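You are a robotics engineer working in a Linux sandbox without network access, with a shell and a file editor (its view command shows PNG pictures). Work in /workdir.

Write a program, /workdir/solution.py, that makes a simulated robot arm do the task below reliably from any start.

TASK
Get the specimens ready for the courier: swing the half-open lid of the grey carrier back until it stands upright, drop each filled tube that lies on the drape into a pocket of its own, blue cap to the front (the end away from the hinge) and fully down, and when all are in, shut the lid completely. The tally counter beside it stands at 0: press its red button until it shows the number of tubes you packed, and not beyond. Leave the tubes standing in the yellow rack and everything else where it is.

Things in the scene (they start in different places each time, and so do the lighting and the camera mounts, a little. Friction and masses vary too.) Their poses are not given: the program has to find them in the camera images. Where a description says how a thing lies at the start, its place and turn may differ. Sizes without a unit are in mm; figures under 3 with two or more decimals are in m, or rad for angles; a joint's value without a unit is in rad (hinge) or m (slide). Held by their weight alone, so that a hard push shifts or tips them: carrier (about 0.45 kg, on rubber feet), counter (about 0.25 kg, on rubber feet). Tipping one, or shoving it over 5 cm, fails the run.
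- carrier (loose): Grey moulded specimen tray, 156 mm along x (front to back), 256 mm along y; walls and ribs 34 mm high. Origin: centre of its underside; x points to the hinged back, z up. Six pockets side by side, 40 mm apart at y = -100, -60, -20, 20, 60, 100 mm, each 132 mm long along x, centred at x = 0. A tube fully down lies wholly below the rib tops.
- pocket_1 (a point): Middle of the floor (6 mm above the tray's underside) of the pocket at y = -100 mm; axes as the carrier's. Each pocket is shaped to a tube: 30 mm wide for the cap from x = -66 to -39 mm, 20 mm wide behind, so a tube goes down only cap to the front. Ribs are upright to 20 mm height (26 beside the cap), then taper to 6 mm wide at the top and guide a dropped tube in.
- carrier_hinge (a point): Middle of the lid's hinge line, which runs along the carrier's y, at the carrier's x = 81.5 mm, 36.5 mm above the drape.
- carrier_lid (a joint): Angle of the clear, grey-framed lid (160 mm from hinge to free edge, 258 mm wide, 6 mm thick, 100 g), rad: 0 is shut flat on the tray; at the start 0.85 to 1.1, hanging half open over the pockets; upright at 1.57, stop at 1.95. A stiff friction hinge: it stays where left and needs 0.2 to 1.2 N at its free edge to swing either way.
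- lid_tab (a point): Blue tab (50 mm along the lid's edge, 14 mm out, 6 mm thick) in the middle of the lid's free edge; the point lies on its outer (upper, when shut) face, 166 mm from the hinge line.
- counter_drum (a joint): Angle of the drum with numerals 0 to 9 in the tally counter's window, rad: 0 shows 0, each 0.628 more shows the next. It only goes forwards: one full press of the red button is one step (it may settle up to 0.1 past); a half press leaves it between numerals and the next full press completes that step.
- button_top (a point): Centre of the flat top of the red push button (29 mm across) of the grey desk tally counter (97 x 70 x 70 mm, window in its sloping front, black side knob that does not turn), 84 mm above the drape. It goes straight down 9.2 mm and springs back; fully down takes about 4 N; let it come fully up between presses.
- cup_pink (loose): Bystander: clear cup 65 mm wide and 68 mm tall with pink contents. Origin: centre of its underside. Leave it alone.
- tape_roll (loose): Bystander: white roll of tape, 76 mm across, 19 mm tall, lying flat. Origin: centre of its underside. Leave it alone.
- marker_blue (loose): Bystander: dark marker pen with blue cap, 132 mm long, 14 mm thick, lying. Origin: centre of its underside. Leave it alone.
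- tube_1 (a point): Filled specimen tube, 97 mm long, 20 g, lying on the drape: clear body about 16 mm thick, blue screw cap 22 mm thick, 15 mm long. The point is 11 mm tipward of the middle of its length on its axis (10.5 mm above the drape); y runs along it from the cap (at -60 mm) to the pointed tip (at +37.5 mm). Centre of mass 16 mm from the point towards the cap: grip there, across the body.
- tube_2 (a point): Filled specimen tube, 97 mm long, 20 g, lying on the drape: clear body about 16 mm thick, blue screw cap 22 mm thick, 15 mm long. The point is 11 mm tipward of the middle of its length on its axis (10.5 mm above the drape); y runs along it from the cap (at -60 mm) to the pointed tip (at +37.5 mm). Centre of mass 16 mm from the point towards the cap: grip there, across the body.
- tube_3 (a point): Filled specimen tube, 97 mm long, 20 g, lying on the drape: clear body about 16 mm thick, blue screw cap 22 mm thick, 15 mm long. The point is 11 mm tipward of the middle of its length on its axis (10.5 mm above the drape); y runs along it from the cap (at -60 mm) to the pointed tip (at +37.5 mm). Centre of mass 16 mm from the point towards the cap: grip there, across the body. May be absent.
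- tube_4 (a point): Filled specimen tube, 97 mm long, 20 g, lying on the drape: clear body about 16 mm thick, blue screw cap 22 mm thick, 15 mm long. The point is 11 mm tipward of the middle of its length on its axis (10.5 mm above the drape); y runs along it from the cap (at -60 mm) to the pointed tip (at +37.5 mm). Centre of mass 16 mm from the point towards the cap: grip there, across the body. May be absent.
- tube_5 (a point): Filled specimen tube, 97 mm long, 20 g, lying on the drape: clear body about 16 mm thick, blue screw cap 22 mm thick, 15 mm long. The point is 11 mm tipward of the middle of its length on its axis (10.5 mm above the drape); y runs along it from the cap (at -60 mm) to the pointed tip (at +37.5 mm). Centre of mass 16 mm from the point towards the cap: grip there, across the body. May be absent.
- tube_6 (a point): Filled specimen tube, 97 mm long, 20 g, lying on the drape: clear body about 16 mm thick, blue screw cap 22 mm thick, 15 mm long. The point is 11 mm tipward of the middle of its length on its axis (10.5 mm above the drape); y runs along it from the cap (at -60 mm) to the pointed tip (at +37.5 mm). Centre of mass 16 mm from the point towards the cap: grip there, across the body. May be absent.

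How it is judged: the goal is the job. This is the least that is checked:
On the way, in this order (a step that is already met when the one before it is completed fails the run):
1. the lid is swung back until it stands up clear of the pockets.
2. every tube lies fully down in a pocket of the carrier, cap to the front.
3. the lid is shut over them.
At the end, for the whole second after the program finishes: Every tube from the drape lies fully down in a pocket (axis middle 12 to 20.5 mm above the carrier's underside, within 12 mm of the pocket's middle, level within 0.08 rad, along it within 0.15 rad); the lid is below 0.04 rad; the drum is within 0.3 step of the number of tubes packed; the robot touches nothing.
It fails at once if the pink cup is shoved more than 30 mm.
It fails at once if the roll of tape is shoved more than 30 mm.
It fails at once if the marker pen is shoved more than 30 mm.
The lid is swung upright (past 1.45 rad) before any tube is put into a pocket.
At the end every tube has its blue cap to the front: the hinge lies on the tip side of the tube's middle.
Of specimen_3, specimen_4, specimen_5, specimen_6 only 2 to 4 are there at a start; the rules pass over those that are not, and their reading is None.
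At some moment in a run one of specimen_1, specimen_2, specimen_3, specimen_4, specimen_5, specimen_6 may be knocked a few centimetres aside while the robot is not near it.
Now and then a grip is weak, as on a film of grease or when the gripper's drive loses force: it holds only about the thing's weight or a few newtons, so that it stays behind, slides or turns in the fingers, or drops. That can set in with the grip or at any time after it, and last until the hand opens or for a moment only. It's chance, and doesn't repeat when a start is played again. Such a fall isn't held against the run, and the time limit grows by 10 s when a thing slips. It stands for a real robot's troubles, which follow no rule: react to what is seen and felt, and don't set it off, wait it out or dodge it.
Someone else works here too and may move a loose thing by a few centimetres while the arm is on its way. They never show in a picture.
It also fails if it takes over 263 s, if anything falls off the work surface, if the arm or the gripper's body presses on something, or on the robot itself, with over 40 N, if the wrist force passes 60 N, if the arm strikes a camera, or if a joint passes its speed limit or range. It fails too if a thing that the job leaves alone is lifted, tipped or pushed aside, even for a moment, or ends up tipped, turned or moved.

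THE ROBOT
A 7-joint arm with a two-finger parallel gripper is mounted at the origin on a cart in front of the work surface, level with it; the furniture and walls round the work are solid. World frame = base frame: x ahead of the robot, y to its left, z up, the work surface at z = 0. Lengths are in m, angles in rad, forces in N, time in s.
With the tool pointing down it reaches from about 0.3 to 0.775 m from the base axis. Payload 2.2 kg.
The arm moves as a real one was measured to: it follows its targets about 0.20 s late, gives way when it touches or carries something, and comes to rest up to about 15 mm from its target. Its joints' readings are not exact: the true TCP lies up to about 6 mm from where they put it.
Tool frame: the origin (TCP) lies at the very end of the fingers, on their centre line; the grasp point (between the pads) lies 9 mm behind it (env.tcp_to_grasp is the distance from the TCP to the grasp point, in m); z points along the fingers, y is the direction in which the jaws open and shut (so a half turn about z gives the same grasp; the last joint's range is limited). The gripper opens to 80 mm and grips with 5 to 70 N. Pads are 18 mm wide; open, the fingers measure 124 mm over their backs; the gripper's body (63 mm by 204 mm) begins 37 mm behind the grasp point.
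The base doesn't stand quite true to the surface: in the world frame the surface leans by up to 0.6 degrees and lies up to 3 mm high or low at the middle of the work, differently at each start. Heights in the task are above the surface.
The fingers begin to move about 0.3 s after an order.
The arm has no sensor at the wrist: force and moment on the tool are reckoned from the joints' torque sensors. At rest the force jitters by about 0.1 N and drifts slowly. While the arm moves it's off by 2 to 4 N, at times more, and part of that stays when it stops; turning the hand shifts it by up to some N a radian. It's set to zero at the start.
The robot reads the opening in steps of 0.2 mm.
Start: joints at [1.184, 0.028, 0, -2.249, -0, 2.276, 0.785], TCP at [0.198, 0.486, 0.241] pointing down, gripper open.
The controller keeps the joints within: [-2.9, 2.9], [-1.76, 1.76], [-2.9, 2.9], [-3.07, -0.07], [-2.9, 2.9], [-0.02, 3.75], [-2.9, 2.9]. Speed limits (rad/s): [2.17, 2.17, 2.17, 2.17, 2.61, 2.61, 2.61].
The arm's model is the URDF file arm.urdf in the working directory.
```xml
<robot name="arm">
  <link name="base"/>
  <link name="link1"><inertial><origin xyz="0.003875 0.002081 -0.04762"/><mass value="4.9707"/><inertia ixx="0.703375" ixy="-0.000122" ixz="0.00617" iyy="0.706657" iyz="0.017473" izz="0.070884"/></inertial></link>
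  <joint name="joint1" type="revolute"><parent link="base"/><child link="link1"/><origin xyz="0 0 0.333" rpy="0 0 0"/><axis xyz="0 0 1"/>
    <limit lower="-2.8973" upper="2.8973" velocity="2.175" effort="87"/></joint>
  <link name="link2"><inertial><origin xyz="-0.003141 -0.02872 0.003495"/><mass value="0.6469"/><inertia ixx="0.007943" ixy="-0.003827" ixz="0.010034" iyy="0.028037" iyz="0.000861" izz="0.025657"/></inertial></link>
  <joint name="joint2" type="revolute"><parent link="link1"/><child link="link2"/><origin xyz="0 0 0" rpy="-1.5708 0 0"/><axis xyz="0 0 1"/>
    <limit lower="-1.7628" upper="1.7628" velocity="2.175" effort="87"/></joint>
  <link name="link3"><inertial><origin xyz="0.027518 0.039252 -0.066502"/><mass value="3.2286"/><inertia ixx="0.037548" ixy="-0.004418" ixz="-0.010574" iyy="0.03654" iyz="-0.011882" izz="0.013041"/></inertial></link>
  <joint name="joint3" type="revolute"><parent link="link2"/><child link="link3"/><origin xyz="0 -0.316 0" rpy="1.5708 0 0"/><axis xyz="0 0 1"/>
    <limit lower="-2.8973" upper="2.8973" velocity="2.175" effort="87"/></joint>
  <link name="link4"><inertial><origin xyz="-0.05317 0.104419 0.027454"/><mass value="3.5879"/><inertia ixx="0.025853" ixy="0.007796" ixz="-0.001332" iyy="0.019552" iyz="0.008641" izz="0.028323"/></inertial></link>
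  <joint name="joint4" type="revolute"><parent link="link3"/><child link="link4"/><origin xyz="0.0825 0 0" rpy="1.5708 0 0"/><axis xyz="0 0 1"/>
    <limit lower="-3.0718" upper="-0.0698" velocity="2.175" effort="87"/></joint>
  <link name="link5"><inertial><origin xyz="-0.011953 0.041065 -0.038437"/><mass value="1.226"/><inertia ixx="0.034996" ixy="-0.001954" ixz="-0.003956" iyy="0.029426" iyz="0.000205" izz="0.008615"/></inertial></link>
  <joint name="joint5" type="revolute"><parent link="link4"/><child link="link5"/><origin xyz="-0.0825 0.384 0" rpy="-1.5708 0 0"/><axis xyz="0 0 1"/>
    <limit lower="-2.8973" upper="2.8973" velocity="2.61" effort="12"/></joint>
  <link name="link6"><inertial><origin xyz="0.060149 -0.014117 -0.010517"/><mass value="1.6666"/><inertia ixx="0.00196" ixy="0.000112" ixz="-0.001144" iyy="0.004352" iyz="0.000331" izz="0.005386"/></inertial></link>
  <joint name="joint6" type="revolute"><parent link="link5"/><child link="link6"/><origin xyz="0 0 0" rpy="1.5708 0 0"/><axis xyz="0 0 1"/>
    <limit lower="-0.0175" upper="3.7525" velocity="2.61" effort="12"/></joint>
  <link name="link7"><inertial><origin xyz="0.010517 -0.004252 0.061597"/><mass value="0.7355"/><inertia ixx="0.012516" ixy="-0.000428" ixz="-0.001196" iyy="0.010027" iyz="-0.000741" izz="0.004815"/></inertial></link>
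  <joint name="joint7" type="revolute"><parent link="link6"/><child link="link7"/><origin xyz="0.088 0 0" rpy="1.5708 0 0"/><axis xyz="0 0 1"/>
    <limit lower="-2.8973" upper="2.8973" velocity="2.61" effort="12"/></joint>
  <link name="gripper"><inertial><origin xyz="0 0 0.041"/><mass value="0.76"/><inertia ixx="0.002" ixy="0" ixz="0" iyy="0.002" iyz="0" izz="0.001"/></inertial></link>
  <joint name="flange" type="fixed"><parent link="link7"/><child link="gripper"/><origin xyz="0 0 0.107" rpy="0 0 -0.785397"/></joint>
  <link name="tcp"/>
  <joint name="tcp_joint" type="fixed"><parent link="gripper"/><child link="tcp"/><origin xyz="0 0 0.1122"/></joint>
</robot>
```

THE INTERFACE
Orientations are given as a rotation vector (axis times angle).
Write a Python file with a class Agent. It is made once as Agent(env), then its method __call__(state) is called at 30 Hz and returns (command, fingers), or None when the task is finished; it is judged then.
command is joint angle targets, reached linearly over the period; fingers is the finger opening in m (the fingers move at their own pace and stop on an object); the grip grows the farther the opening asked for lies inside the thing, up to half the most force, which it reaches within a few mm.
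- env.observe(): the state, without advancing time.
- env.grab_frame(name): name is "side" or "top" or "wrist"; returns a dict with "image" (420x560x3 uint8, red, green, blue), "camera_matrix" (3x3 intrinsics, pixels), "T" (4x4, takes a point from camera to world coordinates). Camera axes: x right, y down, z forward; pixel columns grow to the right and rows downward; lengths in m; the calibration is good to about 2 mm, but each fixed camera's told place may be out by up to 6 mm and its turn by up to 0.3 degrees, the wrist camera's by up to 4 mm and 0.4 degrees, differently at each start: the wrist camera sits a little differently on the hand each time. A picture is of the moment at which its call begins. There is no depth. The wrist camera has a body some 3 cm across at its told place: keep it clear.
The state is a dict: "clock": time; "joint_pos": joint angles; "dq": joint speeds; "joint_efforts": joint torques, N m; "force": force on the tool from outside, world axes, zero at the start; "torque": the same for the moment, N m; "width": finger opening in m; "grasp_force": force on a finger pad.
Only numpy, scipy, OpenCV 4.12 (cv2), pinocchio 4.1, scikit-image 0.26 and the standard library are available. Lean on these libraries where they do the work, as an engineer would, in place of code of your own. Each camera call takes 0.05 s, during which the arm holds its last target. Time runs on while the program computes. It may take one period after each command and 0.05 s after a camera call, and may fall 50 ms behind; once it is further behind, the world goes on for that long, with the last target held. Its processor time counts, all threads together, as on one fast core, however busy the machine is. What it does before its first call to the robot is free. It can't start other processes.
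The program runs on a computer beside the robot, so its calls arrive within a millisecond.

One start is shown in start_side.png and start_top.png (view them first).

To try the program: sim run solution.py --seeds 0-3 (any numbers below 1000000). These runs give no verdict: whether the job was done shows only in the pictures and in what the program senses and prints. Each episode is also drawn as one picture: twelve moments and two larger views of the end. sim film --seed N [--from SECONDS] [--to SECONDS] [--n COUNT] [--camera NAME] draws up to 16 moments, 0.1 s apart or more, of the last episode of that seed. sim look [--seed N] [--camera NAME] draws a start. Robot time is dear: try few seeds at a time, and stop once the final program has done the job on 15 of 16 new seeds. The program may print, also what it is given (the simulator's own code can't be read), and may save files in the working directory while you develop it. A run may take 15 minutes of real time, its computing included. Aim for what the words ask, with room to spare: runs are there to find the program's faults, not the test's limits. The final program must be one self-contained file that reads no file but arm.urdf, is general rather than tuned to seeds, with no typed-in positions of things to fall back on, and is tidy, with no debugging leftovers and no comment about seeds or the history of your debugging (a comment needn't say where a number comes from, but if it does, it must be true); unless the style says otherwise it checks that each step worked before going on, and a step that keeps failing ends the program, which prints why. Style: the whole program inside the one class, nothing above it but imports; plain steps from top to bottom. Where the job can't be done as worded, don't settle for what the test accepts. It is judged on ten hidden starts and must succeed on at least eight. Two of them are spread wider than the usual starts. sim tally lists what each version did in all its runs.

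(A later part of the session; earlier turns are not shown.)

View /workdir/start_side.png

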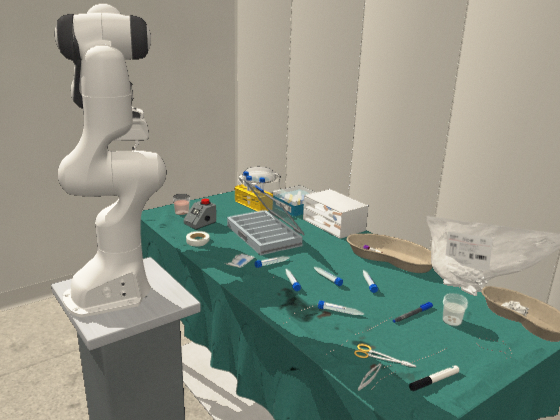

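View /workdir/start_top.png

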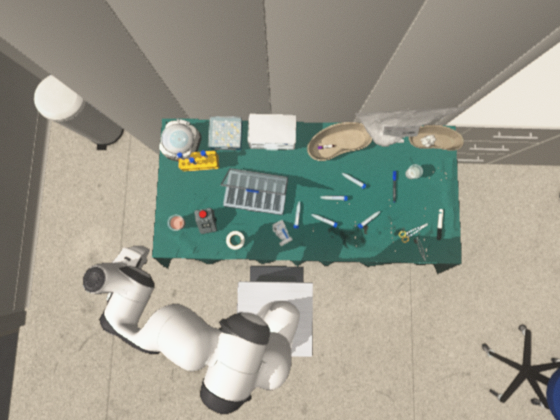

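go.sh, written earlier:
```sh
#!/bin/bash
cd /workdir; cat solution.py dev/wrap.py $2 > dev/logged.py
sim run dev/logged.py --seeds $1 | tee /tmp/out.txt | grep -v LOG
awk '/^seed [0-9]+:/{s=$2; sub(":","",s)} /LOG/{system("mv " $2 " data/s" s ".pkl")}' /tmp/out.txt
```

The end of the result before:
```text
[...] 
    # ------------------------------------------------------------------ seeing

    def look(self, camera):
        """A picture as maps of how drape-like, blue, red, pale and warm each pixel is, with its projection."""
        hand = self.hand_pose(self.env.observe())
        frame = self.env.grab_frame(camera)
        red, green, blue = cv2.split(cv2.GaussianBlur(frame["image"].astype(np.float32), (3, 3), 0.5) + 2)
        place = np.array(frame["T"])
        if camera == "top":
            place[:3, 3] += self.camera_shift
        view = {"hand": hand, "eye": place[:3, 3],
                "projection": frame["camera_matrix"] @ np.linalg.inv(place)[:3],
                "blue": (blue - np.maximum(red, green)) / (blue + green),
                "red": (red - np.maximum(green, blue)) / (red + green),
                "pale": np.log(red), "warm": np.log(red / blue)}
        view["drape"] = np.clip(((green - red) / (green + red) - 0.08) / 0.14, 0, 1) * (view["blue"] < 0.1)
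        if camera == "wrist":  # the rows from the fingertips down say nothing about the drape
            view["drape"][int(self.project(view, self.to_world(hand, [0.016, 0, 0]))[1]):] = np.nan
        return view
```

```bash
cd /workdir && sed -n 520,1060p solution.py
```

View /workdir/pics/film_26_2000.png

```bash
cd /workdir && cat dev/go.sh; cat dev/ed.py; ls dev; cat dev/show.py
```

```text

    def search_carrier(self, view, near, span, turn):
        """Rough pose of the carrier: a rectangle of its size with drape before it and at its sides."""
        step, best = 0.004, (-np.inf, None)
        points = self.grid(near, span, step, near[2] + self.WALL_TOP)
        solid = np.nan_to_num(1 - 2 * self.sample(view, "drape", points))
        patch = self.grid([0, 0], 0.18, step, 0)
        for yaw in near[3] + np.arange(-turn, turn + 0.01, 0.05):
            x, y, _ = np.moveaxis(self.to_local([0, 0, 0, yaw], patch), -1, 0)
            outside = np.maximum(np.abs(x) - self.HALF_DEPTH, np.abs(y) - self.HALF_WIDTH)
            inner = (outside < 0) * np.where((outside > -0.016) & (x < 0.04), 4, 1)
            ring = (outside > 0) & (outside < 0.016) & (x < 0.04)
            score = cv2.filter2D(solid, -1, inner / inner.sum() - ring / ring.sum(),
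                                 borderType=cv2.BORDER_CONSTANT)
            if score.max() > best[0]:
                best = score.max(), np.r_[points.reshape(-1, 3)[score.argmax(), :2], near[2], yaw]
        if best[0] < 0.9:
            raise RuntimeError("the carrier is not to be seen")
        return best[1]

    def carrier_edges(self, view, pose):
        """Pixels where the drape meets the carrier's front and sides, with each one's model edge."""
        eye, pixels, edges = self.to_local(pose, view["eye"]), [], []
        offsets = np.arange(-0.018, 0.018, 0.0005)
        front = [(-self.HALF_DEPTH, y, -1, 0) for y in np.arange(-0.11, 0.111, 0.005) if abs(y) > 0.036]
        sides = [(x, s * self.HALF_WIDTH, 0, s) for x in np.arange(-0.065, 0.05, 0.005) for s in (-1, 1)]
        for x, y, *normal in front + sides:
            z = 0.003 if (eye[:2] - [x, y]) @ normal > 0 else self.WALL_TOP
            line = self.to_world(pose, [x, y, z] + np.outer(offsets, [*normal, 0]))
            rise = np.nan_to_num(ndimage.gaussian_filter1d(self.sample(view, "drape", line), 3, order=1))
            if rise.max() > 0.06:
                inner, edge, outer = self.project(view, line[[0, rise.argmax(), -1]])
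                pixels.append(edge - 0.7 * (outer - inner) / np.linalg.norm(outer - inner))  # blur widens it
                edges.append([x, y, z, *normal])
        normals = [edge[3:] for edge in edges]
        supported = [normals.count(normal) > 3 for normal in normals]
        return np.array(pixels)[supported], np.array(edges)[supported]

    def fit_carrier(self, view, guess, free):
        """The carrier's pose, with the free components of the guess fitted to its outline."""
        pose = guess.copy()

        def misfit(values):
            pose[free] = values
            seen = self.to_local(pose, self.on_plane(view, pixels, pose[2] + edges[:, 2]))
            across = np.sum((seen - edges[:, :3])[:, :2] * edges[:, 3:], axis=1)
            return 1000 * np.r_[across, 0.05 * (pose - guess)[:3]]

        for _ in range(2):
            pixels, edges = self.carrier_edges(view, pose)
            if len(edges) < 5 * len(free):
                raise RuntimeError("the carrier's outline is not to be seen")
            pose[free] = least_squares(misfit, pose[free], loss="soft_l1", f_scale=0.5, x_scale=0.01).x
        return pose

    def measure_lid(self, view):
        """The lid angle that puts the whole width of the tab where the picture is blue, or None."""
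        angles = np.arange(-0.1, 2.0, 0.01)
        tabs = [[[self.lid_point(angle, radius, y) for radius in (0.163, 0.167, 0.171)]
                 for y in np.linspace(-0.017, 0.017, 7)] for angle in angles]
        blue = np.nan_to_num(self.sample(view, "blue", self.to_world(self.carrier, tabs)))
        score = ndimage.gaussian_filter1d(np.clip(blue, 0, 0.3).mean(axis=2).min(axis=1), 3)
        return angles[score.argmax()] if score.max() > 0.1 else None

    def find_blobs(self, view, colour, threshold, z):
        """Whole patches of a colour, laid on the plane at z, each as (points, middle, width, length)."""
        labels, _ = ndimage.label(view[colour] > threshold)
        for label, window in enumerate(ndimage.find_objects(labels), 1):
            pixels = np.argwhere(labels[window] == label)[:, ::-1] + [window[1].start, window[0].start]
            if len(pixels) >= 5 and pixels.min() > 0 and np.all(pixels.max(axis=0)[::-1] + 1 < labels.shape):
                points = self.on_plane(view, pixels, z)
                pixel_size = self.distance(points[0], self.on_plane(view, pixels[0] + [1, 0], z))
                width, length = np.sort(cv2.minAreaRect(np.float32(points[:, :2]))[1]) + pixel_size
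                yield points, points.mean(axis=0), width, length

    def find_caps(self, view, z):
        """Middles of the cap-sized blue patches; one twice as long may be two caps that touch."""
        caps = []
        for points, middle, width, length in self.find_blobs(view, "blue", 0.14, z):
            if width > 0.007 and 0.012 < length < 0.037:
                caps.append(middle)
            elif width > 0.007 and 0.037 <= length < 0.065:
                along = (points - middle) @ np.linalg.eigh(np.cov(points.T))[1][:, -1]
                caps += [points[sign * along > np.max(sign * along) - 0.02].mean(axis=0) for sign in (-1, 1)]
        return caps

    def find_tubes(self, view, z, contrast=0.3):
        """Poses of the caps from which a pale bar of a tube's size leads away."""
        yaws = np.radians(np.arange(360))
        across = np.array([-0.004, 0, 0.004, -0.013, 0.013, -0.033, 0.033])
        bars = (1j * across - np.linspace(0.013, 0.072, 16)[:, None]) * np.exp(1j * yaws)[:, None, None]
        bars = np.stack([bars.real, bars.imag, np.zeros(bars.shape)], axis=-1)
        tubes = []
        for cap in self.find_caps(view, z):
            pale = self.sample(view, "pale", cap + bars)
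            body = pale[..., :3].mean(axis=-1)
            ridge = body - pale[..., 3:5].max(axis=-1)
            if self.look_harder:  # two tubes that touch look like one wide bar
                ridge = np.fmax(ridge, 0.6 * (body - np.minimum(pale[..., 3:5], pale[..., 5:]).max(axis=-1)))
            score, paleness = (ndimage.gaussian_filter1d(values.mean(axis=1), 2.5, mode="wrap") for values in
                               (np.clip(np.nan_to_num(ridge), -0.2, 0.8), np.nan_to_num(body, nan=np.nanmedian(pale))))
            best = np.argmax(score + 2 * paleness * (score > score.max() - 0.3))  # tubes are paler than lit ribs
            if score[best] > contrast:
                tubes.append(np.r_[cap, yaws[best]])
        return tubes

    def find_loose_tubes(self, view):
        """The tubes that lie on the drape within reach."""
        z = self.carrier[2] + self.CAP_RADIUS
        tab = self.to_world(self.carrier, self.lid_point(self.lid, 0.167))
        tab = self.on_plane(view, self.project(view, tab), z)
        tubes = []
        for tube in self.find_tubes(view, z):
            middle = self.to_world(tube, [-self.CAP_TO_GRIP, 0, 0])
            around = np.nan_to_num(self.sample(view, "drape", self.grid(middle, 0.04, 0.005, z)), nan=0.5)
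            if (around.mean() > 0.25 and np.linalg.norm(tube[:2]) < self.REACH + 0.07
                    and not self.on_carrier(tube[:3], 0.0) and self.distance(tube, tab) > 0.03):
                tubes.append(tube)
        return tubes

    def fit_nearest_cap(self, view):
        """Middle, in the hand's frame, of the cap that looks biggest, from the place and size of its outline."""
        hand, blue = view["hand"], np.uint8(view["blue"] > 0.2)
        _, radius, _, pixel = cv2.minMaxLoc(cv2.distanceTransform(blue, cv2.DIST_L2, 5))
        if radius < 10:
            return None
        outline = np.vstack(cv2.findContours(blue, cv2.RETR_EXTERNAL, cv2.CHAIN_APPROX_NONE)[0])[:, 0]
        outline = outline[np.linalg.norm(outline - pixel, axis=1) < 1.7 * radius]
        angles = np.linspace(0, 2 * np.pi, 72, endpoint=False)
        normals = np.array([np.cos(angles), np.sin(angles)])
        rims = 0.975 * self.cap_rims()  # the ribbed, rounded cap looks a little smaller than its full size

        def misfit(middle):
            extent = np.max(self.project(view, self.to_world(hand, middle + rims)) @ normals, axis=0)
            return np.max(outline @ normals - extent, axis=1)

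        guess = self.to_local(hand, self.on_plane(view, np.array(pixel), hand[2] + 0.008))
        return least_squares(misfit, guess, loss="cauchy", f_scale=1.5, x_scale=0.01).x

    def measure_held_cap(self, view):
        """Where the held tube's cap is in the hand's frame; fails unless the tube sits level and straight."""
        if not self.holding():
            raise RuntimeError("the tube fell out of the fingers")
        cap = self.fit_nearest_cap(view)
        if cap is None or not np.all(np.abs(cap - [0.045, 0, 0.007]) < [0.030, 0.009, 0.011]):
            raise RuntimeError("the tube is not held fit for a pocket")
        return cap

    def find_button(self, view, z):
        """Middle of the reddest patch of the button's size within reach, or None."""
        patches = [(np.median(self.sample(view, "red", points)), middle)
                   for points, middle, width, length in self.find_blobs(view, "red", 0.37, z)
                   if 0.019 < width and length < 0.045 and np.linalg.norm(middle[:2]) < self.REACH + 0.05]
        return max(patches, key=lambda patch: patch[0])[1] if patches else None

    def find_clutter(self, view, middle, span):
        """Low columns wherever something other than drape shows."""
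        points = self.grid(middle, span, 0.003, self.carrier[2] + 0.01)
        points = points[points[:, 0, 0] > 0.15]
        covered = ndimage.binary_opening(self.sample(view, "drape", points) < 0.1, np.ones((3, 3)))
        covered = remove_small_objects(covered, max_size=65)  # specks and stains
        return points[covered] * [1, 1, 0] + [0, 0, 0.02]

    def carve_scenery(self, top, side):
        """Bulky things other than the carrier: each column grows until a camera sees drape through it."""
        points = self.grid([0, 0], self.REACH + 0.15, 0.006, 0)
        bulky = ndimage.binary_opening(self.sample(top, "drape", points) < 0.5, np.ones((6, 6)))
        growing = bulky & (points[..., 0] > 0.28) & ~self.on_carrier(points, 0.03)
        warmth = self.sample(top, "warm", points)
        brown = np.abs(warmth - np.median(warmth[self.on_carrier(points, 0)]) - 0.36) < 0.16
        dish = ndimage.binary_opening(ndimage.binary_fill_holes(brown), np.ones((11, 11)))
        dish = ndimage.binary_dilation(dish, np.ones((3, 3)), iterations=5)
        for _ in range(25):
            points[growing, 2] += 0.005
            growing &= ~dish | (points[..., 2] < 0.039)  # the brown pulp dishes are shallow
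            for view in (top, side):
                growing[growing] = ~(self.sample(view, "drape", points[growing]) > 0.5)
        return points[points[..., 2] > 0.03]

    # ------------------------------------------------------------------ planning

    def obstacles(self, lid_angle=None):
        """Columns for the scenery, the tray and the lid, which stands as it does now unless an angle is given."""
        ys = np.linspace(-self.HALF_WIDTH, self.HALF_WIDTH, 44)
        tray = [[x, y, self.WALL_TOP] for x in np.linspace(-self.HALF_DEPTH, self.HINGE_X + 0.004, 28) for y in ys]
        lid = [self.lid_point(lid_angle or self.lid, radius, y) for y in ys
               for radius in np.linspace(0, self.TAB_END if abs(y) < 0.03 else self.LID_LENGTH, 12)]
        return np.vstack([self.scenery, self.to_world(self.carrier * [1, 1, 0, 1], tray + lid)])

    def overlap(self, pose, opening, columns):
        """How deep any column reaches into the room that the hand needs at a pose; 0 if none does."""
        columns = columns[columns[:, 2] > pose[2] - self.level]
        hand = self.to_local(pose, columns + [0, 0, self.level])
        arm = self.to_local([*pose[:3], np.arctan2(pose[1], pose[0])], columns + [0, 0, self.level])
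        boxes = [  # columns, middle x and y, half sizes, height of the underside
            (hand, 0, 0, 0.014, opening / 2 + 0.020, 0.0),  # fingertips
            (hand, 0, 0, 0.016, opening / 2 + 0.027, 0.021),  # fingers
            (hand, 0, 0, 0.042, 0.113, 0.040),  # gripper's body
            (hand, 0.065, 0.019, 0.047, 0.030, 0.065),  # wrist camera
            (hand, 0, 0, 0.055, 0.055, 0.105),  # wrist
            (arm, -0.09, 0.035, 0.060, 0.100, 0.160)]  # end of the forearm
        if self.holding():
            boxes.append((hand, -0.005, 0, 0.062, 0.018, 0.0))
        depths = [np.minimum.reduce([half_x - np.abs(p[:, 0] - x), half_y - np.abs(p[:, 1] - y),
                                     p[:, 2] - underside]).max(initial=0)
                  for p, x, y, half_x, half_y, underside in boxes]
        return max(1.5 * depths[0], *depths)  # the fingertips have the least room to spare

    def around_tube(self, tube, clutter, lid_angle=None):
        """The columns near a tube, without the tube itself."""
        columns = np.vstack([self.obstacles(lid_angle), clutter[~self.on_tube(tube, clutter, 0.008)]])
        return columns[np.linalg.norm(columns[:, :2] - tube[:2], axis=1) < 0.22]

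    def plan_grip(self, tube, clutter, lid_angle=None, turn_cost=0):
        """The best grip as (cost, pose, opening, squeeze), where squeeze is what the hand lacks of its room.

        Best is square across the centre of mass with the camera over the cap. Where that has no room, the
        grip moves along the tube or comes askew, so that the closing fingers turn the tube. Grips at the very
        end or the other way round come last, as the tube must then be set down and gripped again.
        """
        rest = self.support_height(tube)
        columns = self.around_tube(tube, clutter, lid_angle)
        outline = [[x, side * (self.CAP_RADIUS if x > -0.008 else 0.008), 0]
                   for x in np.arange(self.CAP_LENGTH / 2, -0.09, -0.001) for side in (-1, 1)]
        skews = (0, -0.18, 0.18, -0.4, 0.4, -0.6, 0.6, -0.8, 0.8, -0.95, 0.95)
        slides = (0, -0.007, 0.007, -0.013, 0.016, 0.026, 0.036, -self.CAP_TO_GRIP)
        options = sorted((4 * (flip or abs(slide) > 0.03) + 2.5 * abs(skew) + 50 * abs(slide) + 100 * (0.011 - play),
                          flip, skew, slide, play)
                         for flip, skew, slide, play in itertools.product((0, 1), skews, slides, (0.011, 0.007)))
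        best = np.inf, None, None, np.inf
        for cost, flip, skew, slide, play in options:
            if cost >= best[0]:
                break
            grip = self.to_world(tube, [-self.CAP_TO_GRIP - slide, 0, 0])
            grip = self.at_height([*grip, self.wrist_yaw(grip, tube[3] + skew + np.pi * flip)], rest)
            grip[:3] = self.to_world(grip, [0, -np.median(self.side_errors), 0])
            if not self.within_wrist_range(grip):
                continue
            x, y, _ = np.abs(self.to_local([-self.CAP_TO_GRIP - slide, 0, 0, skew], outline)).T
            opening = min(2 * (y[x < 0.012].max() + play), 0.08)
            depth = max(self.overlap(grip, opening, columns), np.linalg.norm(grip[:2]) - self.REACH)
            x, y, z = self.to_local([*grip[:2], rest, tube[3] + skew / 2], columns).T
            swept = (z > 0.002) & (np.abs(x - slide + 0.005) < 0.05) & (np.abs(y) < 0.01 + np.abs(x * np.tan(skew / 2)))
            cost += 600 * depth + 5 * (skew != 0 and swept.any())
            cost += turn_cost * max(abs(grip[3] - self.pose[3]) - 1, 0)
            if cost < best[0]:
                best = cost, grip, opening, depth
        return best

    def plan_nudge(self, tube, clutter):
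        """The push (start, end, lowest, highest) that should leave a tube easiest to grip, or None if none helps."""
        rest = self.support_height(tube)
        columns = self.around_tube(tube, clutter)
        others = clutter[~self.on_tube(tube, clutter, 0.008)]
        # In the tube's frame: point and height pushed at, direction, and the cap's place and turn afterwards.
        pushes = [((0.0075, 0, 0), np.pi, (-0.04, 0), 0), ((-0.09, 0, 0), 0, (0.04, 0), 0),
                  ((-0.0075, 0, 0.016), 0, (0.04, 0), 0)]
        for side in (-1, 1):
            pushes += [((0, -0.011 * side, 0), side * np.pi / 2, (-0.01, 0.04 * side), 0.55 * side),
                       ((-0.036, -0.008 * side, 0), side * np.pi / 2, (0, 0.04 * side), 0),
                       ((-0.060, -0.008 * side, 0), side * np.pi / 2, (0, 0), -0.55 * side)]
        best = self.plan_grip(tube, clutter)[0] - 1, None
        for point, direction, cap, turn in pushes:
            moved = np.r_[self.to_world(tube, [*cap, 0]), tube[3] + turn]
            if any(self.on_tube(pose, columns[columns[:, 2] > rest + 0.005], -0.003).any()
                   for pose in (moved, (moved + tube) / 2)):
                continue
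            outcome = min(self.plan_grip(moved, others)[0], self.plan_grip(2 * moved - tube, others)[0] + 2)
            line, height = np.r_[self.to_world(tube, point), tube[3] + direction], rest + point[2]
            for twist, offset in itertools.product(np.arange(16) * np.pi / 8, (0, -0.008, 0.008)):
                half = 0.009 * abs(np.cos(twist)) + 0.015 * abs(np.sin(twist))
                yaw = self.wrist_yaw(line, line[3] + twist)
                poses = [self.at_height([*self.to_world(line, [step - half, offset, 0]), yaw], height)
                         for step in (-0.009, 0.015, 0.04)]
                if all(self.within_wrist_range(pose) and np.linalg.norm(pose[:2]) < self.REACH for pose in poses):
                    squeeze = max(self.overlap(pose, 0.0, columns) for pose in poses)
                    cost = outcome + 400 * squeeze + 50 * abs(offset) + 0.5 * abs(np.sin(2 * twist))
                    if squeeze < 0.009 and cost < best[0]:
                        best = cost, (poses[0], poses[-1], height - 0.008 * (rest < 0.01), height + 0.011)
        return best[1]

    def travel(self, goal, columns=None):
        """Goes to a pose by the lowest route on which the hand and a held tube clear all obstacles."""
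        columns = (self.obstacles() if columns is None else columns) + [0, 0, 0.012]
        start, opening = self.pose, max(self.opening, self.state["width"])
        if np.allclose(start, goal, atol=0.001):
            return

        def clear(pose):  # straight above either end the hand has no less room than at that end
            return (any(self.distance(pose, end) + 0.1 * abs(pose[3] - end[3]) < 0.003 for end in (start, goal))
                    or np.linalg.norm(pose[:2]) > 0.28 and self.overlap(pose, opening, columns) == 0)

        routes = [[goal]]
        for z in np.linspace(max(start[2], goal[2]), max(start[2], goal[2], self.level + 0.25), 4):
            up, down = np.r_[start[:2], z, start[3]], np.r_[goal[:2], z, goal[3]]
            routes += [[up, (up + down) / 2 * [inward, inward, 1, 1], down, goal] if inward else [up, down, goal]
                       for inward in (0, 0.85)]
        for route in routes[:-1]:
            poses = [pose for a, b in itertools.pairwise([start] + route) for pose in
                     np.linspace(a, b, 2 + int(np.linalg.norm((b - a) * [1, 1, 1, 0.1]) / 0.02))]
            if all(clear(pose) for pose in poses):
                break
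        yield from self.move(*route)

    # ------------------------------------------------------------------ moving

    def move(self, *waypoints, speed=0.28, settle=0.3):
        """Moves along straight lines through the waypoints, rounding the corners a little."""
        legs, end, last = [], 0.0, 0.0
        for a, b in itertools.pairwise([self.pose, *waypoints]):
            length, turn = np.linalg.norm((b - a)[:3]), abs(b[3] - a[3])
            if length + turn > 1e-5:
                duration = max(0.25 + 1.9 * np.sqrt(length), length / speed, 0.25 + turn / 1.1)
                legs.append((end - 0.4 * min(last, duration), duration, b - a))
                end, last = legs[-1][0] + duration, duration
        if legs:
            times = np.arange(self.PERIOD, end + self.PERIOD, self.PERIOD)
            yield from self.follow(self.pose + sum(np.outer(self.ease((times - begin) / duration), change)
                                                   for begin, duration, change in legs))
            yield from self.wait(settle)

    def rise(self, height):
        if self.pose[2] < self.level + height:
            yield from self.move(self.at_height(self.pose, height), settle=0.15)

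    def follow(self, poses):
        """Plays poses, one per period or as much slower as the joints need; stops at a collision."""
        path = [np.r_[self.target, self.pose]]
        for pose in poses:
            path.append(np.r_[self.solve_joints(pose, path[-1][:7]), pose])
        path[1:-1] = ndimage.gaussian_filter1d(path, 1.5, axis=0, mode="nearest")[1:-1]
        load = np.max(np.abs(np.diff(path, axis=0))[:, :7] / self.PERIOD / self.model.velocityLimit)
        count = int(np.ceil(len(poses) * max(1.0, load / 0.7)))
        for point in CubicSpline(np.linspace(0, 1, len(path)), path)(np.linspace(0, 1, count + 1)[1:]):
            self.target, self.pose = point[:7], point[7:]
            before = np.linalg.norm(self.state["force"])
            yield
            if min(before, np.linalg.norm(self.state["force"])) > 22:
                self.halt()
                raise RuntimeError("the hand ran into something")

    def creep(self, depth, pad_force=0.3, speed=0.025):
        """Lowers the hand until the pads or the arm feel something. Returns that height, or None."""
        force = self.state["force"][2]
        for _ in range(int(depth / speed / self.PERIOD)):
            yield from self.follow([self.pose - [0, 0, speed * self.PERIOD, 0]])
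            if self.state["grasp_force"] > pad_force or self.state["force"][2] > force + 8:
                self.halt()
                return self.pose[2] - self.level
        return None

    def touch_down(self, depth, pad_force=0.3, speed=0.025):
        """Lowers the empty fingers until they meet something. Returns its height."""
        height = yield from self.creep(depth, pad_force, speed)
        if height is None:
            raise RuntimeError("the fingers met nothing")
        return height

    def halt(self):
        self.pose = self.hand_pose()
        self.target = self.solve_joints(self.pose, self.target)
        self.past_targets = [self.target] * 4

    def set_fingers(self, opening):
        self.opening = opening
        yield from self.wait(0.45 + abs(self.state["width"] - max(opening, 0.012)) / 0.09)

    def wait(self, seconds):
        for _ in range(round(seconds / self.PERIOD)):
            yield

    def servo(self):
        """The command that keeps the springy arm on its target against inertia, damping and friction."""
        self.past_targets = self.past_targets[1:] + [self.target]
        due, older, old, new = self.past_targets
        speed = (new - old) / self.PERIOD
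        acceleration = np.clip((new - 2 * old + older) / self.PERIOD ** 2, -5, 5)
        error = due - self.state["joint_pos"]
        if np.abs(speed).max() < 0.3:
            self.trim = np.clip(self.trim + self.PERIOD * np.tanh(error / 0.0015), -0.5, 0.5)
        jacobian = pin.computeFrameJacobian(self.model, self.data, new, self.flange, pin.LOCAL_WORLD_ALIGNED)
        stiffness = jacobian.T * self.TOOL_STIFFNESS @ jacobian + self.JOINT_STIFFNESS
        damping = jacobian.T * self.TOOL_DAMPING @ jacobian + self.JOINT_DAMPING
        torque = (pin.crba(self.model, self.data, new) @ acceleration + damping @ speed
                  + self.FRICTION * (0.8 * np.tanh((error + 0.5 * speed) / 0.0015) + self.trim)
                  + jacobian[2] * (self.UNBALANCED_WEIGHT - self.press_force))
        command = new + 0.3 * np.clip(error, -0.03, 0.03) + np.linalg.solve(stiffness, torque)
        return np.clip(command, self.model.lowerPositionLimit + 0.03, self.model.upperPositionLimit - 0.03)

    def solve_joints(self, pose, guess):
        """Joint angles for a hand pose. The elbow stays up unless the last joint runs out of range."""
        radius = np.linalg.norm(pose[:2])
        place = np.r_[pose[:2] * min(1, (self.REACH + 0.012) / radius), pose[2]]
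        goal = pin.SE3(pin.rpy.rpyToMatrix(np.pi, 0, pose[3]), place)
        excess = pose[3] - np.arctan2(pose[1], pose[0]) - self.YAW_RANGE[1]
        joints, free = guess.copy(), [0, 1, 3, 4, 5, 6]
        joints[2] = np.clip(excess, 0, 0.6) * np.clip(6 * (radius - 0.37), 0, 1.2)
        if joints[2] == 0:
            joints[4], free = 0, [0, 1, 3, 5, 6]
        for _ in range(20):
            jacobian = pin.computeFrameJacobian(self.model, self.data, joints, self.tcp)[:, free]
            error = pin.log6(self.tool_frame(joints).actInv(goal)).vector
            if np.abs(error).max() < 2e-5:
                return np.clip(joints, self.model.lowerPositionLimit + 0.06, self.model.upperPositionLimit - 0.06)
            joints[free] += np.linalg.solve(jacobian.T @ jacobian + 1e-5 * np.eye(len(free)), jacobian.T @ error)
        raise RuntimeError("the place is out of the arm's reach")

    def tool_frame(self, joints):
        pin.forwardKinematics(self.model, self.data, np.array(joints))
        return pin.updateFramePlacement(self.model, self.data, self.tcp)

    def hand_pose(self, state=None):
        tool = self.tool_frame((state or self.state)["joint_pos"])
        yaw = np.arctan2(tool.rotation[1, 0], tool.rotation[0, 0])
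        return np.r_[tool.translation, self.wrist_yaw(tool.translation, yaw)]

    # ------------------------------------------------------------------ geometry

    def wrist_yaw(self, place, yaw):
        """The yaw, give or take whole turns, that is nearest the middle of the wrist's range at a place."""
        middle = np.arctan2(place[1], place[0]) + np.mean(self.YAW_RANGE)
        return middle + (yaw - middle + np.pi) % (2 * np.pi) - np.pi

    def within_wrist_range(self, pose):
        return self.YAW_RANGE[0] < pose[3] - np.arctan2(pose[1], pose[0]) < self.YAW_RANGE[1]

    def at_height(self, pose, height):
        return np.array([pose[0], pose[1], self.level + height, pose[3]])

    def over_carrier(self, x, y, height):
        """A hand pose in the carrier's frame, with the camera on the side away from the lid."""
        return self.at_height([*self.to_world(self.carrier, [x, y, 0]), self.carrier[3] + np.pi], height)

    def on_carrier(self, points, margin):
        local = np.abs(self.to_local(self.carrier, points))
        return (local[..., 0] < self.HALF_DEPTH + margin) & (local[..., 1] < self.HALF_WIDTH + margin)

    def on_tube(self, tube, points, margin):
        local = np.abs(self.to_local(tube, points) + [(self.TUBE_LENGTH - self.CAP_LENGTH) / 2, 0, 0])
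        return (local[..., 0] < self.TUBE_LENGTH / 2 + margin) & (local[..., 1] < 0.008 + margin)

    def lid_point(self, angle, radius, y=0.0):
        return [self.HINGE_X - radius * np.cos(angle), y, self.HINGE_Z + radius * np.sin(angle)]

    def cap_rims(self):
        return np.array([[end * self.CAP_LENGTH / 2, self.CAP_RADIUS * np.cos(angle), self.CAP_RADIUS * np.sin(angle)]
                         for end in (-1, 1) for angle in np.linspace(0, 2 * np.pi, 48, endpoint=False)])

    def support_height(self, tube):
        """Height above the drape of what a tube lies on."""
        return tube[2] - self.carrier[2] - self.CAP_RADIUS

    def nearest(self, things, place, within):
        close = [thing for thing in things if self.distance(thing, place) < within]
        return min(close, key=lambda thing: self.distance(thing, place), default=None)

    def ramp(self, start, end, seconds):
        return start + (end - start) * self.ease(np.linspace(0, 1, round(seconds / self.PERIOD)))

    def sample(self, view, name, points):
        """A view's map at points in space; NaN outside the picture."""
        pixels = np.moveaxis(self.project(view, points), -1, 0)[::-1]
        return ndimage.map_coordinates(view[name], pixels, order=1, cval=np.nan)

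    @staticmethod
    def project(view, points):
        rays = points @ view["projection"][:, :3].T + view["projection"][:, 3]
        return rays[..., :2] / np.maximum(rays[..., 2:], 1e-6)

    @staticmethod
    def on_plane(view, pixels, z):
        inverse = np.linalg.inv(view["projection"][:, :3])
        rays = pixels @ inverse[:, :2].T + inverse[:, 2]
        return view["eye"] + rays * ((z - view["eye"][2]) / rays[..., 2])[..., None]

    @staticmethod
    def grid(middle, span, step, z):
        offsets = np.arange(-span, span + step / 2, step)
        return np.stack(np.broadcast_arrays(middle[0] + offsets[:, None], middle[1] + offsets, z), axis=-1)

    @staticmethod
    def to_world(pose, points):
        return np.asarray(points) @ pin.rpy.rpyToMatrix(0, 0, pose[3]).T + pose[:3]

    @staticmethod
    def to_local(pose, points):
        return (np.asarray(points) - pose[:3]) @ pin.rpy.rpyToMatrix(0, 0, pose[3])

    @staticmethod
    def distance(a, b):
        return np.hypot(a[0] - b[0], a[1] - b[1])

    @staticmethod
    def ease(share):
        share = np.clip(share, 0, 1)
        return share ** 3 * (10 - 15 * share + 6 * share ** 2)
```

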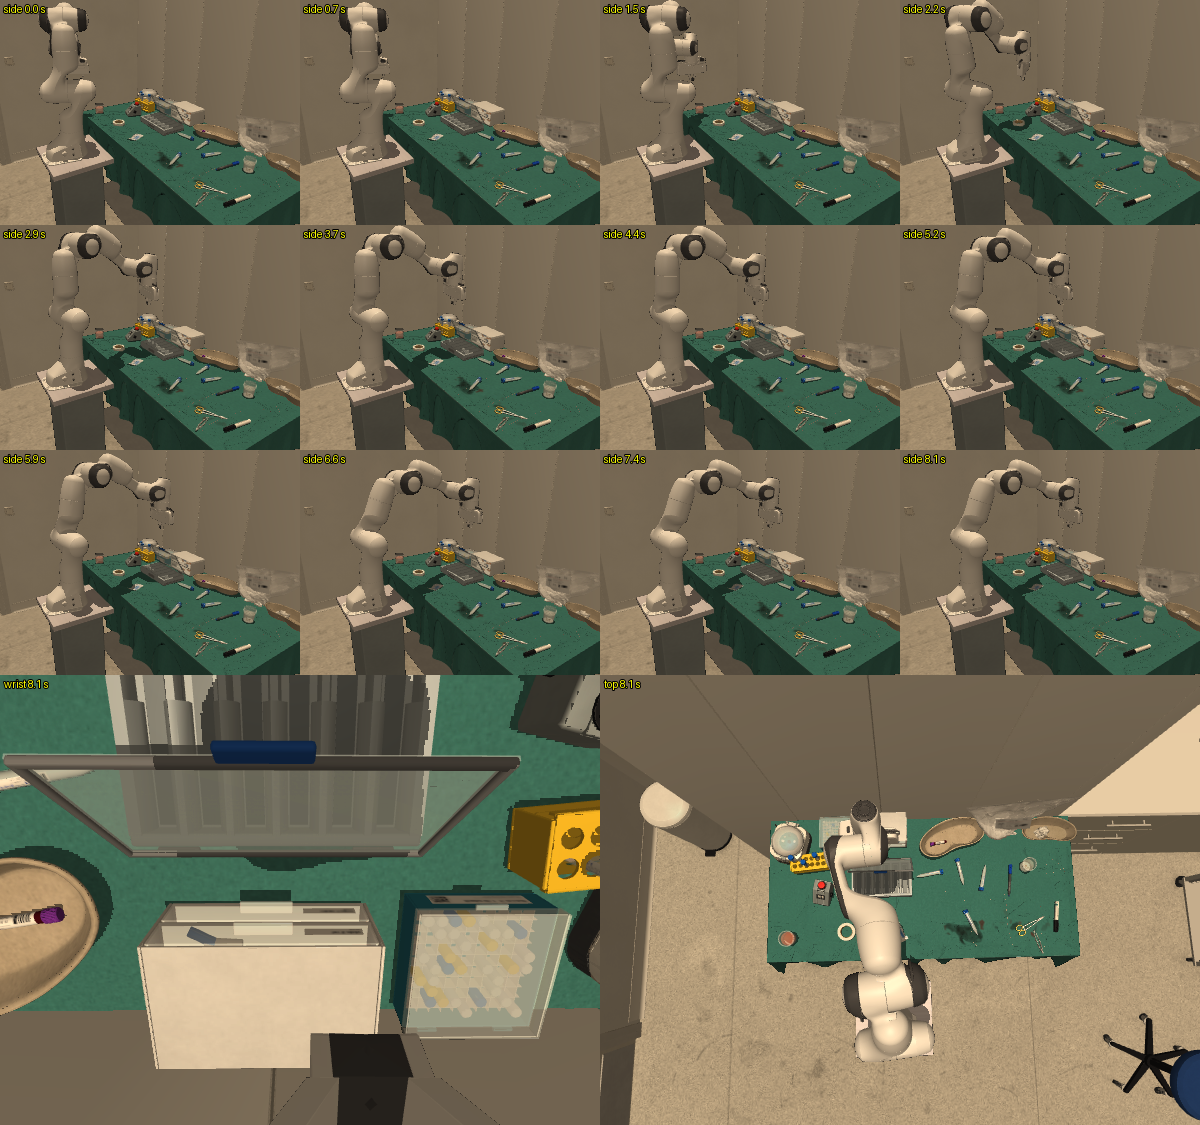

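```text
#!/bin/bash
cd /workdir; cat solution.py dev/wrap.py $2 > dev/logged.py
sim run dev/logged.py --seeds $1 | tee /tmp/out.txt | grep -v LOG
awk '/^seed [0-9]+:/{s=$2; sub(":","",s)} /^ *LOG/{system("mv " $2 " data/s" s ".pkl")}' /tmp/out.txt
s=open('solution.py').read()
def rep(a,b):
    global s
    assert s.count(a)==1,(s.count(a),a)
    s=s.replace(a,b)
def method(name,new):
    global s
    import re
    i=s.index(f'    def {name}('); j=i+10+re.search(r'\n    (def |# ---|@static)',s[i+10:]).start()+1
    s=s[:i]+(new.strip('\n')+'\n\n' if new else '')+s[j:]
def save(): open('solution.py','w').write(s)
areas.py
ed.py
final.py
go.sh
ident.py
ident2.py
inj.py
injA.py
injB.py
injC.py
logged.py
maps.py
off.py
pickf.py
press.py
probe0.py
probe1.py
resid.py
show.py
surr.py
t1.py
util.py
wrap.py
import sys; sys.path.insert(0,'dev')
from off import *
F,L,N=load(sys.argv[1]); t0,t1=(map(float,sys.argv[2:4])) if len(sys.argv)>2 else (0,999)
print('\n'.join(n for n in N if t0<=float(n.split()[0])<=t1))
it=[(f"{f['st']['clock']:.1f} {f['by']}",f['image']) for f in F if t0<=f['st']['clock']<=t1]
c=3 if len(it)<10 else 5 if len(it)<31 else 8
sheet(it,'/tmp/m.png',c,min(1,3.5/c))
L=[l for l in L if t0<=l[0]['clock']<=t1]; t=np.array([l[0]['clock'] for l in L]); H=np.array([a.hand_pose(l[0]) for l in L]); P=np.array([l[1] for l in L])
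Pd=np.array([np.interp(t-.09,t,p) for p in P.T]).T
plot(t,[('xyz',list(H.T[:3])),('err',list(np.clip(H-Pd,-.012,.012).T[:3])),('F',list(np.array([l[0]['force'] for l in L]).T)),('gf,w',[np.array([l[0]['grasp_force'] for l in L]),np.array([l[0]['width']*1e3 for l in L])])],'/tmp/m3.png')
```

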